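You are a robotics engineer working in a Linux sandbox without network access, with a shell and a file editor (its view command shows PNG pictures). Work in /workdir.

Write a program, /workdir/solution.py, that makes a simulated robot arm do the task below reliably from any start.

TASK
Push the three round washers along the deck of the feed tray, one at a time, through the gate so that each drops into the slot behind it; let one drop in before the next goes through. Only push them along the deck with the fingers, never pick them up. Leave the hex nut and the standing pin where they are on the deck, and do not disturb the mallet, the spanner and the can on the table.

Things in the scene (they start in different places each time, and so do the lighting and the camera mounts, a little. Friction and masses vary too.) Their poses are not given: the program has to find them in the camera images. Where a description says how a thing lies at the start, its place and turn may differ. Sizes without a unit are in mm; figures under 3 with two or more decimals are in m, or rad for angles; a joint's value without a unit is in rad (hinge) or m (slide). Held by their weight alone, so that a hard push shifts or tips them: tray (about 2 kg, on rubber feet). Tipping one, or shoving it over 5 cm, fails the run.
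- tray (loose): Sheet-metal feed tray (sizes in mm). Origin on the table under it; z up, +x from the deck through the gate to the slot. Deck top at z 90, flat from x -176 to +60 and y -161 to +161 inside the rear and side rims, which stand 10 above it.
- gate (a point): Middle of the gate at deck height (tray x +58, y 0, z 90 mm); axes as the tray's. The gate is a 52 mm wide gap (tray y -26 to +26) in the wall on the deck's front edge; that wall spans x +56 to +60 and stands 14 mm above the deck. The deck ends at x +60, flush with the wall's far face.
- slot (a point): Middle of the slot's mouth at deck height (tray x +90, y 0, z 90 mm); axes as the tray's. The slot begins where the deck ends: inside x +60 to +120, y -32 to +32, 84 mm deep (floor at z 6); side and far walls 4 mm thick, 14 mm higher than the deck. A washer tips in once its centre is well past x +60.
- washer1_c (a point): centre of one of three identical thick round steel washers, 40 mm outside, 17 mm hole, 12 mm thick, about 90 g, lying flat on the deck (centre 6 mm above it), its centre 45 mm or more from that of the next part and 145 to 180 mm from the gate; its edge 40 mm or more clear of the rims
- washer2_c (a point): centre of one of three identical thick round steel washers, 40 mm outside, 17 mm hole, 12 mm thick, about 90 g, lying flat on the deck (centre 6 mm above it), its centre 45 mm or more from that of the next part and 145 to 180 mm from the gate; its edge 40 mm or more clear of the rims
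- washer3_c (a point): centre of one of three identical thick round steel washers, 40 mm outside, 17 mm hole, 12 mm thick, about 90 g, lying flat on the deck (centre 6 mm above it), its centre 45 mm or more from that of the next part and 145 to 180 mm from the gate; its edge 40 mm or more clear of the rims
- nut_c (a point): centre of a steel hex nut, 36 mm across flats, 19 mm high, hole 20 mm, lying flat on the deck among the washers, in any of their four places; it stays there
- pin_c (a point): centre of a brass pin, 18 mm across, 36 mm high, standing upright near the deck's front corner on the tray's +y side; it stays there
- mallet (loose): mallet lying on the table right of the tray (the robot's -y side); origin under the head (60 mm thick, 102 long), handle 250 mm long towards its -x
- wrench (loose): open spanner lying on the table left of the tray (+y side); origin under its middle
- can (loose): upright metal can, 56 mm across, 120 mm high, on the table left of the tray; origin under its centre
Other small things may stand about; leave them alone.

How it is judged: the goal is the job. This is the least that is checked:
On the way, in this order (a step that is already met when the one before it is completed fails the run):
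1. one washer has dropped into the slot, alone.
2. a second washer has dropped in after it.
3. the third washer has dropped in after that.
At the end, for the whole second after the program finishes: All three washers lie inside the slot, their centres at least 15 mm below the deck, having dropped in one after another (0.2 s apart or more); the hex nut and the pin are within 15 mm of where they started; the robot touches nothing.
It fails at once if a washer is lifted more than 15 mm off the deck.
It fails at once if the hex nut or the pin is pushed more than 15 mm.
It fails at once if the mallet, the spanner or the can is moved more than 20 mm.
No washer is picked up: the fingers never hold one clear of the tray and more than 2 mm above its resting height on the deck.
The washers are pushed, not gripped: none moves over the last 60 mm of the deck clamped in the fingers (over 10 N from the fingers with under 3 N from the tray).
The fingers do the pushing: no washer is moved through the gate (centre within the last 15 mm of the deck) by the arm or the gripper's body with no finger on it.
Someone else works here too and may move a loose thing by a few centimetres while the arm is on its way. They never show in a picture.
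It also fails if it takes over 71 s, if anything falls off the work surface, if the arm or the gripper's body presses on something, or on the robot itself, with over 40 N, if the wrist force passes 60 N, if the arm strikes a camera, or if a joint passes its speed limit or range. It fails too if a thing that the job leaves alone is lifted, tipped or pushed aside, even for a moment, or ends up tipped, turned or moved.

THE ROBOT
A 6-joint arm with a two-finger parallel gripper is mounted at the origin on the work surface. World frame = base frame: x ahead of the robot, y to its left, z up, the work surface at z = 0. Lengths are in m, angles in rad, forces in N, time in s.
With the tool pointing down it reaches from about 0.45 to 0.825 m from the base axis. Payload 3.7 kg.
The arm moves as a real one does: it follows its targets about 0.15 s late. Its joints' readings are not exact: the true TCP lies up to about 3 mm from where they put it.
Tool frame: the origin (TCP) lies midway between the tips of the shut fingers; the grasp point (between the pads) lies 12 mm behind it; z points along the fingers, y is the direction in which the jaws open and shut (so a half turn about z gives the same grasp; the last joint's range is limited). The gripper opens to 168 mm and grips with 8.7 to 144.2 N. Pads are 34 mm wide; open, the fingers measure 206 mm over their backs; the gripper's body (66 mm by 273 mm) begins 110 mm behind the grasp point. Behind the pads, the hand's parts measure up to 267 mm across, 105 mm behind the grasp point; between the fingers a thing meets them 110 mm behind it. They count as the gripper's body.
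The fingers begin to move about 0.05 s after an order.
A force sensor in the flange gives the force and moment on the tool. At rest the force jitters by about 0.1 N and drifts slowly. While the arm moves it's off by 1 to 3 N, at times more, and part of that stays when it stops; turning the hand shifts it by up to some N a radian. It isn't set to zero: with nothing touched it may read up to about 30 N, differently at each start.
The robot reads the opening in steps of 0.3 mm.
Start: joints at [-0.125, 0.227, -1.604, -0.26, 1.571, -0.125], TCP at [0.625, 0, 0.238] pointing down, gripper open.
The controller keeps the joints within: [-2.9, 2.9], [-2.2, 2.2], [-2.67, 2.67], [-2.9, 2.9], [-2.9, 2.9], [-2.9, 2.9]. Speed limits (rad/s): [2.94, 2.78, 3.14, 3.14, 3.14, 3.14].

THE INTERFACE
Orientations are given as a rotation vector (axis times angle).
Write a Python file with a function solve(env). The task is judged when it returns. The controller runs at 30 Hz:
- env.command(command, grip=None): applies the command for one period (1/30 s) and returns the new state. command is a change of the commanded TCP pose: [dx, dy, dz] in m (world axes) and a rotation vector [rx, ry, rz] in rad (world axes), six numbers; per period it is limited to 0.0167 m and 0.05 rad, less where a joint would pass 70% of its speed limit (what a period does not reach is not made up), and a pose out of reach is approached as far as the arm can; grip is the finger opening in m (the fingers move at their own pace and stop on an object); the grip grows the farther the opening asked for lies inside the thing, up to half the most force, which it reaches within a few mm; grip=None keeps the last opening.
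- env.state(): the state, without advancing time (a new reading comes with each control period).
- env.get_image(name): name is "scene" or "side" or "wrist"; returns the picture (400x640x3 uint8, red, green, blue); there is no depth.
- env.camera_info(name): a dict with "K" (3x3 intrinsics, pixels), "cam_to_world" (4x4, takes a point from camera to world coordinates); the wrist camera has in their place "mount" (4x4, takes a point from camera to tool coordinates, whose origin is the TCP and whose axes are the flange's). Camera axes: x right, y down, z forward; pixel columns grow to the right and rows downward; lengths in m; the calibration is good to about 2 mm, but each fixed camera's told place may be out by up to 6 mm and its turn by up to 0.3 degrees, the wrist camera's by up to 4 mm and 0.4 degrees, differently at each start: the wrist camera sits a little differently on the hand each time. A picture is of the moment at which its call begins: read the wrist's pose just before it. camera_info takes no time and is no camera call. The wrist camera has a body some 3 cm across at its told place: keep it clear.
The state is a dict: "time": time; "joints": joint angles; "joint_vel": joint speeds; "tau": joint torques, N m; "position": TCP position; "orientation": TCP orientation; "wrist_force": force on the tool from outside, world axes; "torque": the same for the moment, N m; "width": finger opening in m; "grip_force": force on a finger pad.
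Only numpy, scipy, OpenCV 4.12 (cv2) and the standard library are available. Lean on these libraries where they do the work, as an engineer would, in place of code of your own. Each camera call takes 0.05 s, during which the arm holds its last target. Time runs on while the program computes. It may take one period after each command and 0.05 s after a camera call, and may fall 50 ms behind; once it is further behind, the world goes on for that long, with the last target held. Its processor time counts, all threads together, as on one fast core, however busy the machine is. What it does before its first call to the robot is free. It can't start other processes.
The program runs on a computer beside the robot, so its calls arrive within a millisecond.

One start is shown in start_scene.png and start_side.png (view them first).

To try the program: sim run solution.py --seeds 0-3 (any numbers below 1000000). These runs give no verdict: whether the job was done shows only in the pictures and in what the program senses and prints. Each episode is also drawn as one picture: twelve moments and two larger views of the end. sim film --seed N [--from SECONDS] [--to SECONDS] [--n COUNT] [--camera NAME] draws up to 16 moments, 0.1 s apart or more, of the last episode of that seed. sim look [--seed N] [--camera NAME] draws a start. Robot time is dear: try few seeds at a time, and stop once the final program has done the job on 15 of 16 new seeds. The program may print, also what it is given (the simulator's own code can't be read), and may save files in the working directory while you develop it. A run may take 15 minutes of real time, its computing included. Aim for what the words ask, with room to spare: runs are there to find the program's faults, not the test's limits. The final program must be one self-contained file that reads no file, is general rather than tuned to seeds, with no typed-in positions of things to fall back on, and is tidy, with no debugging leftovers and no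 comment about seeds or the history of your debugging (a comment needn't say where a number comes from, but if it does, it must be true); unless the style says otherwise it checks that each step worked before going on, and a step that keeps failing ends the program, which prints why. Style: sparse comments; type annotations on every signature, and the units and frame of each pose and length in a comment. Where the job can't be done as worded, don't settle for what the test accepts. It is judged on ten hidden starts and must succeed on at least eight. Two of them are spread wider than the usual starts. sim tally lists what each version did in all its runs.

View /workdir/start_scene.png

View /workdir/start_side.png

```bash
cd /workdir; ls -la; sim --help; sim run --help; sim look --help; sim film --help; nproc; python3 --version
```

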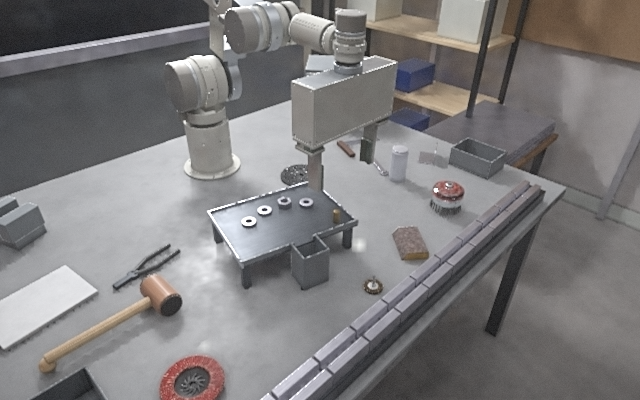

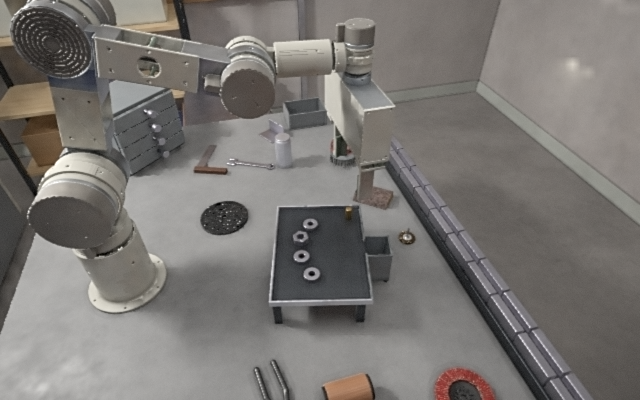

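```text
total 704
drwxr-xr-x  3 agent agent   4096 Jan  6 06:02 .
drwxr-xr-x 23 root  root    4096 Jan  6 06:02 ..
drwxr-xr-x  2 agent agent   4096 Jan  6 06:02 pics
-rw-r--r--  1 agent agent 365391 Jan  1  1970 start_scene.png
-rw-r--r--  1 agent agent 339642 Jan  1  1970 start_side.png
usage: sim [-h] {run,look,film,tally} ...

positional arguments:
  {run,look,film,tally}

options:
  -h, --help            show this help message and exit
usage: sim run [-h] [--seeds SEEDS] [--film] program

positional arguments:
  program

options:
  -h, --help     show this help message and exit
  --seeds SEEDS
  --film
usage: sim look [-h] [--seed SEED] [--camera CAMERA]

options:
  -h, --help       show this help message and exit
  --seed SEED
  --camera CAMERA
usage: sim film [-h] [--seed SEED] [--from START] [--to STOP] [--n N]
                [--camera CAMERA]

options:
  -h, --help       show this help message and exit
  --seed SEED
  --from START
  --to STOP
  --n N
  --camera CAMERA
4
Python 3.13.15
```

```bash
cd /workdir; ls pics; for s in 0 1 2 3; do sim look --seed $s --camera wrist; sim look --seed $s --camera side; done; sim look --seed 0; ls pics; sim tally; python3 -c "import matplotlib, PIL"
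```

```text
picture: /workdir/pics/look_1.png
picture: /workdir/pics/look_2.png
picture: /workdir/pics/look_3.png
picture: /workdir/pics/look_4.png
picture: /workdir/pics/look_5.png
picture: /workdir/pics/look_6.png
picture: /workdir/pics/look_7.png
picture: /workdir/pics/look_8.png
picture: /workdir/pics/look_9.png
look_1.png
look_2.png
look_3.png
look_4.png
look_5.png
look_6.png
look_7.png
look_8.png
look_9.png
no runs yet
Traceback (most recent call last):
  File "<string>", line 1, in <module>
    import matplotlib, PIL
ModuleNotFoundError: No module named 'matplotlib'
```

```bash
cd /workdir; python3 -c "
import cv2,numpy as np
I=[cv2.imread(f'pics/look_{i}.png') for i in range(1,9)]
print(I[0].shape)
cv2.imwrite('m.png',np.vstack([np.hstack(I[i:i+2]) for i in range(0,8,2)]))"
```

View /workdir/m.png

```text
(400, 640, 3)
```

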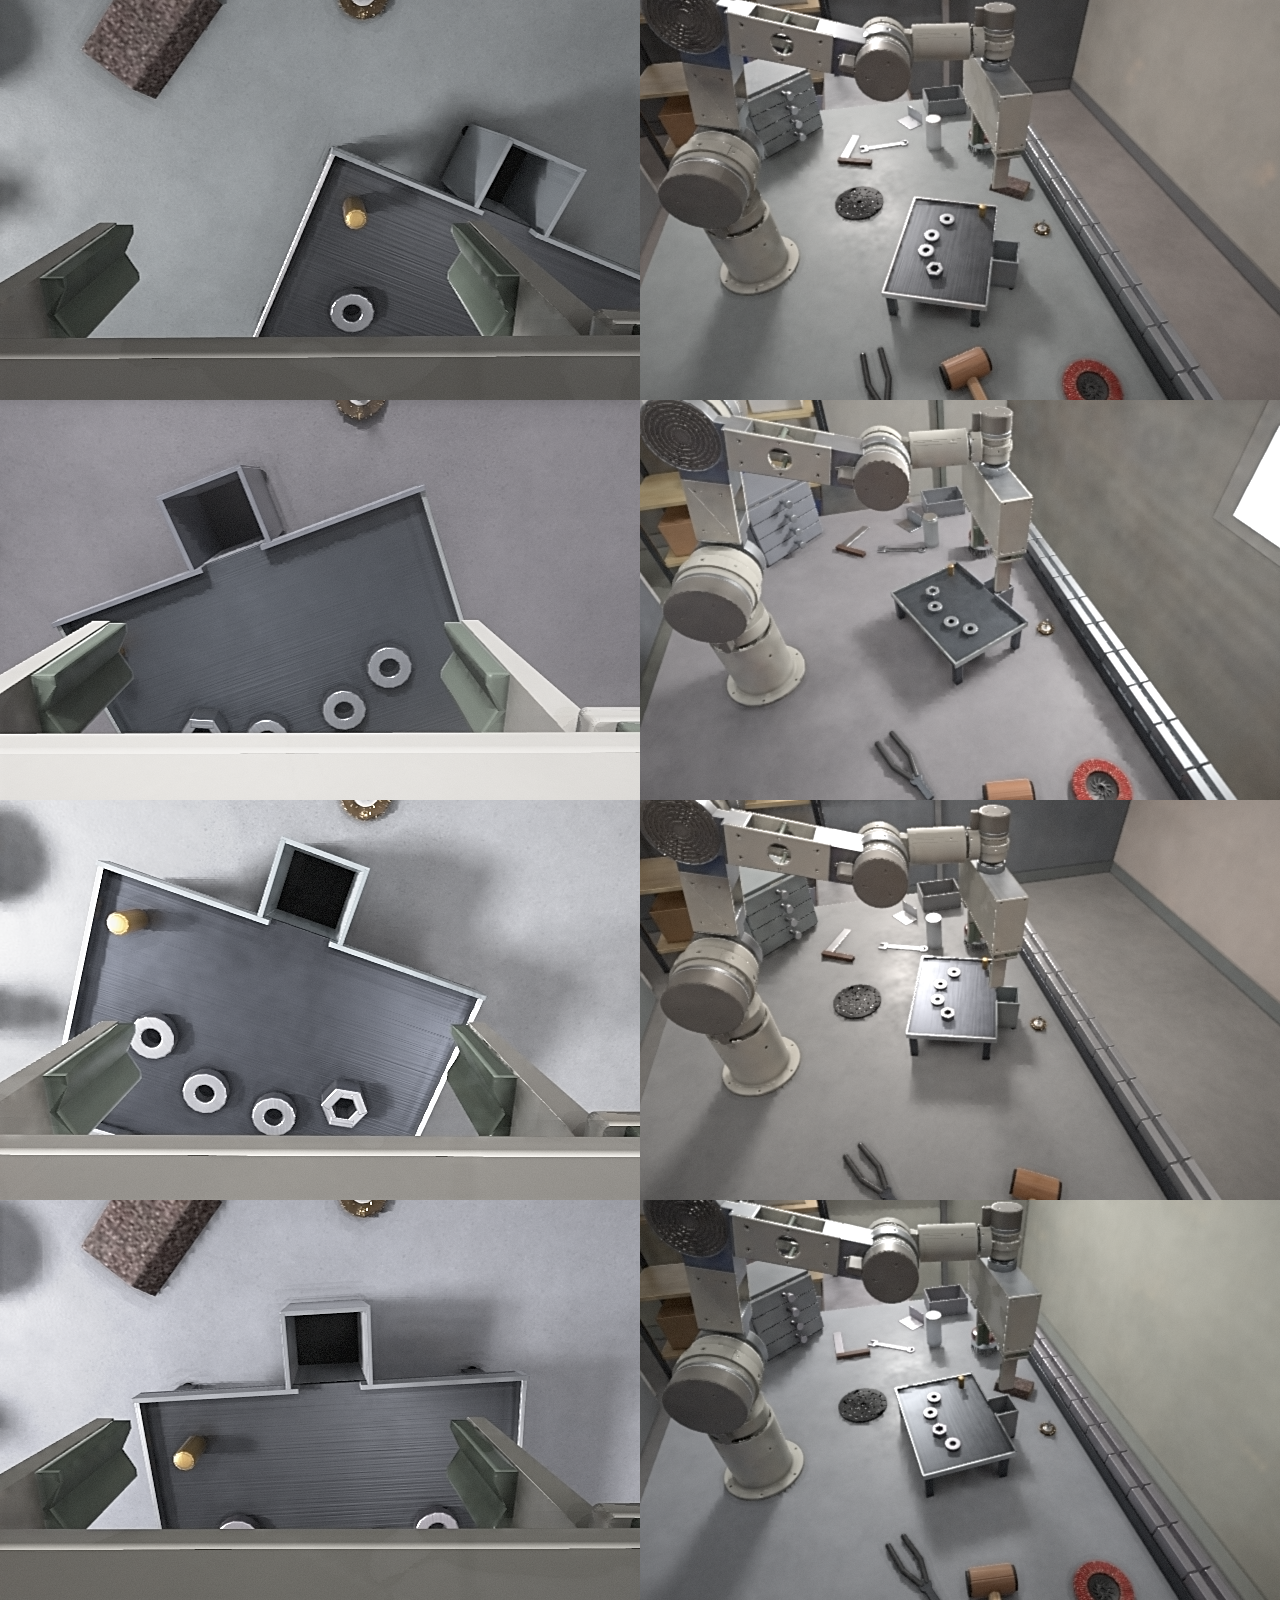

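```bash
cd /workdir; mkdir -p d; cat > probe.py <<'E'
import numpy as np, pickle, time
from scipy.spatial.transform import Rotation as R
def solve(env):
    np.set_printoptions(precision=4,suppress=True)
    s=env.state(); print(s)
    info={n:env.camera_info(n) for n in ('scene','side','wrist')}; print(info)
    out=[]
    def snap(n):
        s=env.state(); out.append((n,s,env.get_image(n)))
    for n in info: snap(n)
    p=np.array(s['position'])
    def go(q,g,n=30):
        nonlocal p
        d=(np.array(q)-p)/n
        for i in range(n): env.command([*d,0,0,0],g)
        p=np.array(q)
        for i in range(15): s=env.command([0]*6,g)
        print(s['time'],s['position'],s['orientation'],s['width'],s['wrist_force'],s['joints'])
    go([.53,0,.33],None); 
    for n in info: snap(n)
    go([.53,0,.25],0); snap('wrist')
    go([.53,0,.16],0.02)
    for n in info: snap(n)
    go([.53,0,.16],0.0);snap('wrist')
    pickle.dump((info,out),open(f'd/p{int(time.time()*10)}.pkl','wb'))
E
sim run probe.py --seeds 0-1; ls d
```

```text
seed 0: ran (7.85 s)
  peaks (forces smoothed over 0.04 s; joint_speed as a share of its limit): {'wrist_N': 2.11, 'joint_speed': 0.13}
  printed:
    {'time': 0.0, 'joints': array([-0.1251,  0.2272, -1.605 , -0.2595,  1.5708, -0.1251]), 'joint_vel': array([ 0.0004, -0.0004, -0.0008, -0.001 , -0.0011, -0.0001]), 'tau': array([  0.0125, -44.8574,  33.5949,  -8.7734,  -0.0245,   0.0062]), 'position': array([0.6245, 0.0001, 0.2376]), 'orientation': array([-3.1414, -0.    ,  0.0029]), 'wrist_force': array([ 2.6692,  4.2827, -7.1195]), 'torque': array([ 0.0815, -0.0754, -0.0134]), 'grip_force': 0.0, 'width': 0.16792200000000002}
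    {'scene': {'K': array([[437.9178,   0.    , 324.2299],
           [  0.    , 437.9178, 199.0049],
           [  0.    ,   0.    ,   1.    ]]), 'cam_to_world': array([[ 0.7278,  0.3984, -0.5582,  1.2297],
           [ 0.6858, -0.4202,  0.5943, -0.7141],
           [ 0.0022, -0.8153, -0.579 ,  0.8063],
           [ 0.    ,  0.    ,  0.    ,  1.    ]])}, 'side': {'K': array([[403.7358,   0.    , 317.7193],
           [  0.    , 403.7358, 205.4175],
           [  0.    ,   0.    ,   1.    ]]), 'cam_to_world': array([[ 0.9714, -0.1586,  0.1769,  0.3472],
           [-0.2375, -0.6664,  0.7067, -0.793 ],
           [ 0.0058, -0.7285, -0.685 ,  0.8685],
           [ 0.    ,  0.    ,  0.    ,  1.    ]])}, 'wrist': {'K': array([[436.1407,   0.    , 328.1442],
           [  0.    , 436.1407, 193.4165],
           [  0.    ,   0.    ,   1.    ]]), 'mount': array([[ 0.0013, -0.9656, -0.2602,  0.0879],
           [ 1.    ,  0.0011,  0.0009,  0.0191],
           [-0.0006, -0.2602,  0.9656, -0.2188],
           [ 0.    ,  0.    ,  0.    ,  1.    ]])}}
    1.65 [0.5304 0.     0.33  ] [-3.1413 -0.0001  0.0026] 0.16792200000000002 [ 3.0041  5.1434 -7.3566] [-0.1476 -0.092  -1.6598  0.0047  1.5708 -0.1476]
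    3.3 [ 0.5306 -0.0001  0.251 ] [-3.1416  0.     -0.    ] 0.000342 [ 2.7492  4.4165 -7.5449] [-0.1477 -0.0637 -1.8799 -0.2455  1.5708 -0.1477]
    4.85 [ 0.5306 -0.0001  0.1611] [3.1416 0.0002 0.0005] 0.019836 [ 2.0255  4.2247 -7.4856] [-0.1477  0.049  -2.0686 -0.5471  1.5708 -0.1478]
    6.5 [ 0.5305 -0.0001  0.161 ] [3.1416 0.0002 0.0002] 0.000342 [ 2.0539  4.7114 -7.3621] [-0.1477  0.0489 -2.069  -0.5472  1.5708 -0.1478]
seed 1: ran (7.85 s)
  peaks (forces smoothed over 0.04 s; joint_speed as a share of its limit): {'wrist_N': 2.11, 'joint_speed': 0.13}
  printed:
    {'time': 0.0, 'joints': array([-0.1251,  0.2272, -1.605 , -0.2595,  1.5708, -0.1251]), 'joint_vel': array([-0.0002,  0.    , -0.0007, -0.0007,  0.0006,  0.0006]), 'tau': array([  0.0159, -44.8779,  33.6026,  -8.7711,  -0.0073,   0.0145]), 'position': array([0.6245, 0.0001, 0.2376]), 'orientation': array([-3.1414,  0.    ,  0.0029]), 'wrist_force': array([ 0.4036, -4.6871, -1.8522]), 'torque': array([-0.0023,  0.0364, -0.068 ]), 'grip_force': 0.0, 'width': 0.16792200000000002}
    {'scene': {'K': array([[437.9178,   0.    , 324.2299],
           [  0.    , 437.9178, 199.0049],
           [  0.    ,   0.    ,   1.    ]]), 'cam_to_world': array([[ 0.737 ,  0.3786, -0.5599,  1.2325],
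           [ 0.6759, -0.4027,  0.6173, -0.7355],
           [ 0.0082, -0.8334, -0.5527,  0.7679],
           [ 0.    ,  0.    ,  0.    ,  1.    ]])}, 'side': {'K': array([[403.7358,   0.    , 317.7193],
           [  0.    , 403.7358, 205.4175],
           [  0.    ,   0.    ,   1.    ]]), 'cam_to_world': array([[ 0.9652, -0.1952,  0.1743,  0.3467],
           [-0.2609, -0.666 ,  0.6989, -0.7787],
           [-0.0204, -0.72  , -0.6937,  0.883 ],
           [ 0.    ,  0.    ,  0.    ,  1.    ]])}, 'wrist': {'K': array([[436.1407,   0.    , 328.1442],
           [  0.    , 436.1407, 193.4165],
           [  0.    ,   0.    ,   1.    ]]), 'mount': array([[ 0.0013, -0.9656, -0.2602,  0.0879],
           [ 1.    ,  0.0011,  0.0009,  0.0191],
           [-0.0006, -0.2602,  0.9656, -0.2188],
           [ 0.    ,  0.    ,  0.    ,  1.    ]])}}
    1.65 [0.5304 0.     0.33  ] [-3.1413 -0.0001  0.0026] 0.16792200000000002 [ 1.113  -3.8779 -1.4321] [-0.1476 -0.092  -1.6598  0.0047  1.5708 -0.1476]
    3.3 [ 0.5306 -0.0001  0.251 ] [-3.1416 -0.     -0.0001] 0.000342 [ 0.131  -4.4524 -1.4711] [-0.1477 -0.0637 -1.8799 -0.2455  1.5708 -0.1477]
    4.85 [ 0.5307 -0.0001  0.1611] [3.1416 0.0002 0.0005] 0.019836 [ 0.776  -3.8464 -1.587 ] [-0.1477  0.049  -2.0686 -0.5471  1.5708 -0.1478]
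    6.5 [ 0.5305 -0.0001  0.161 ] [3.1416 0.0002 0.0001] 0.000342 [ 0.2811 -3.9739 -0.9592] [-0.1477  0.0489 -2.069  -0.5472  1.5708 -0.1478]
seed 0 drawn, picture: /workdir/pics/film_2_0.png
seed 1 drawn, picture: /workdir/pics/film_2_1.png
2 run
p17992154596.pkl
p17992154597.pkl
```

```bash
cd /workdir; python3 -c "
import cv2,numpy as np,pickle,glob
f=sorted(glob.glob('d/p*'))
info,o=pickle.load(open(f[0],'rb'))
info,o2=pickle.load(open(f[1],'rb'))
I=[o[i][2][...,::-1] for i in (5,6,9,10)]+[o2[i][2][...,::-1] for i in (5,10)]
I+=[cv2.resize(o[7][2][130:280,180:420,::-1],(640,400),interpolation=cv2.INTER_CUBIC),cv2.resize(o[8][2][130:280,180:420,::-1],(640,400),interpolation=cv2.INTER_CUBIC)]
cv2.imwrite('m.png',np.vstack([np.hstack(I[i:i+2]) for i in range(0,8,2)]))"
```

View /workdir/m.png

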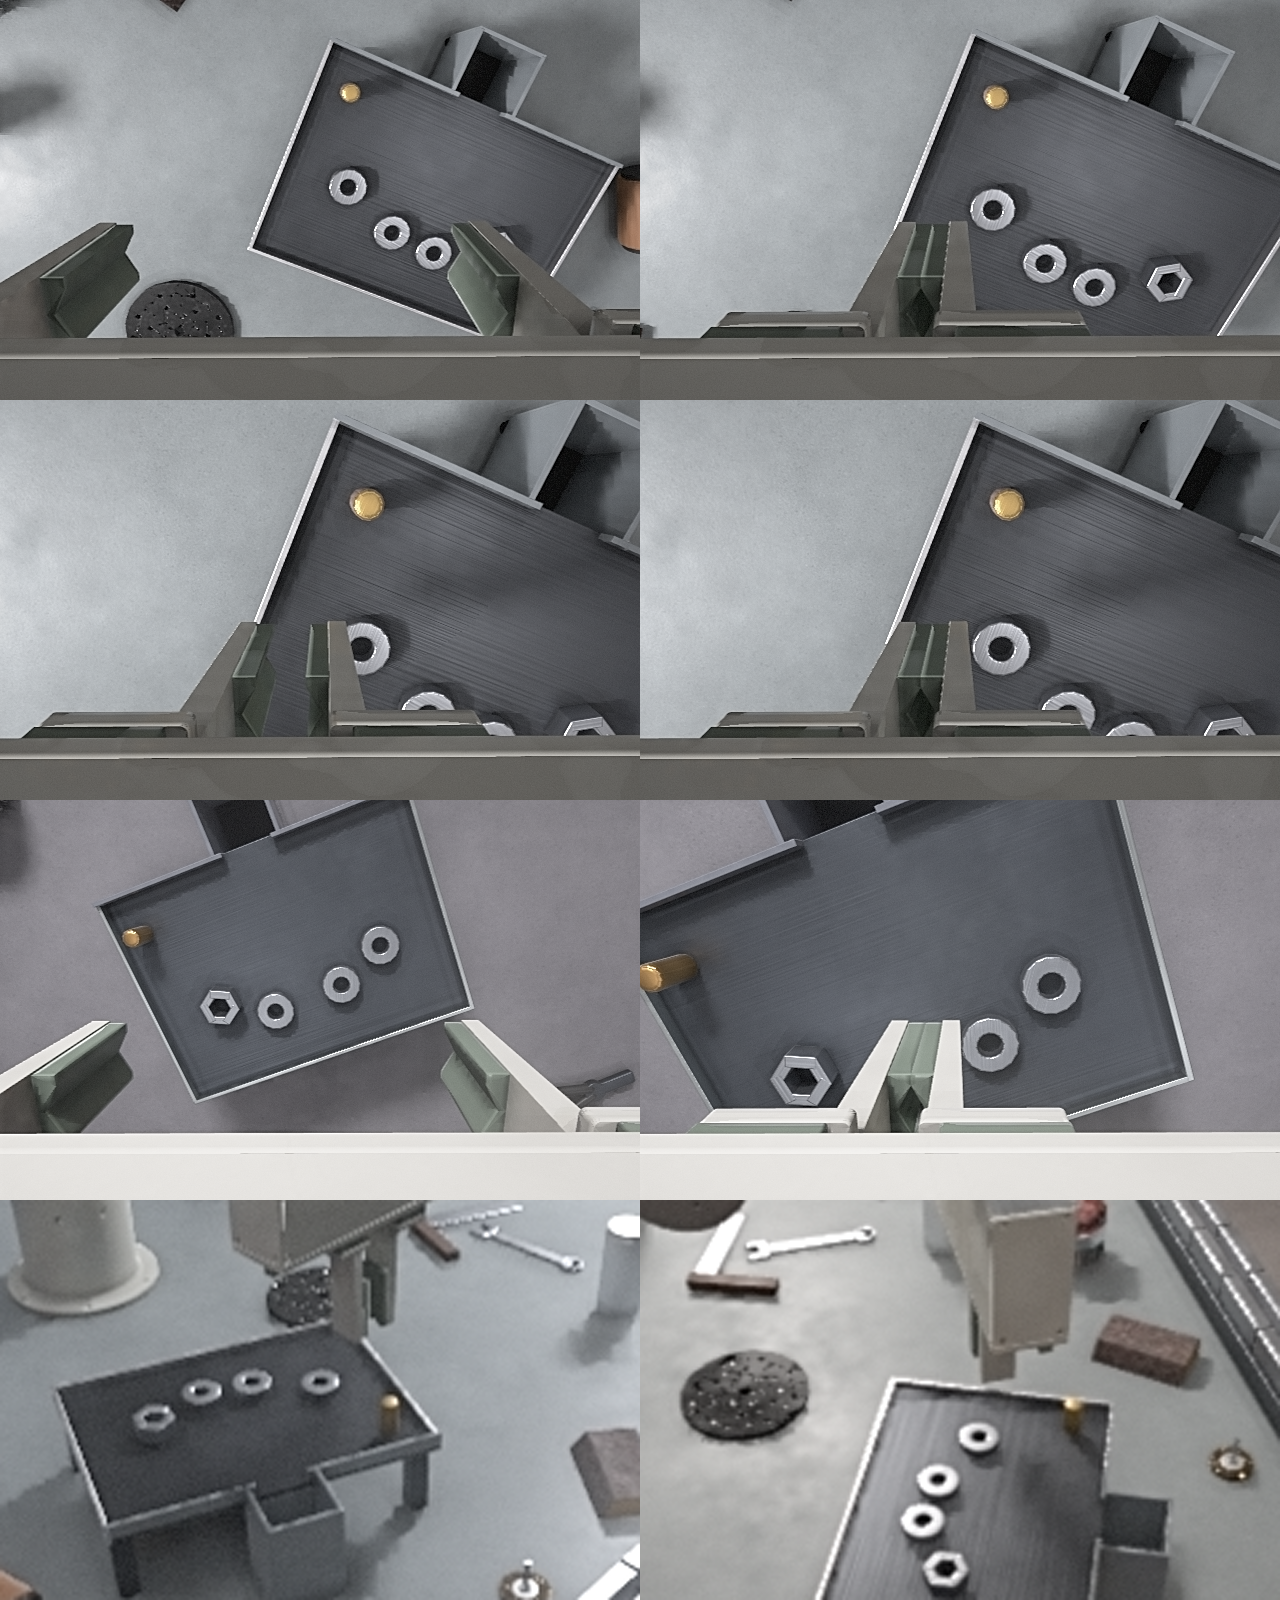

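```bash
cd /workdir; cat > z.py <<'E'
import cv2,numpy as np,pickle,glob
f=sorted(glob.glob('d/p*'))
info,o=pickle.load(open(f[0],'rb'))
info2,o2=pickle.load(open(f[1],'rb'))
K=info['wrist']['K'];M=info['wrist']['mount'];Mi=np.linalg.inv(M)
def pr(p):
    q=K@(Mi@np.r_[p,1])[:3];return q[:2]/q[2]
def z(im,x0,y0,w=160,h=130,s=5,pts=[]):
    a=cv2.resize(im[y0:y0+h,x0:x0+w,::-1],None,fx=s,fy=s,interpolation=cv2.INTER_CUBIC)
    for p in pts:
        u=(pr(p)-[x0,y0]+.5)*s; cv2.circle(a,tuple(int(v) for v in u),3,(0,0,255),-1)
    return a
P=lambda g:[(x,s*(g+y),0) for x in (.017,-.017) for s in (1,-1) for y in (0,.015)]
I=[z(o[9][2],210,210,pts=P(.01)),z(o2[9][2],210,210,pts=P(.01)),z(o2[2][2],20,210,pts=P(.084)),z(o2[2][2],420,210,pts=P(.084))]
cv2.imwrite('m.png',np.vstack([np.hstack(I[i:i+2]) for i in range(0,4,2)]))
E
python3 z.py
```

View /workdir/m.png

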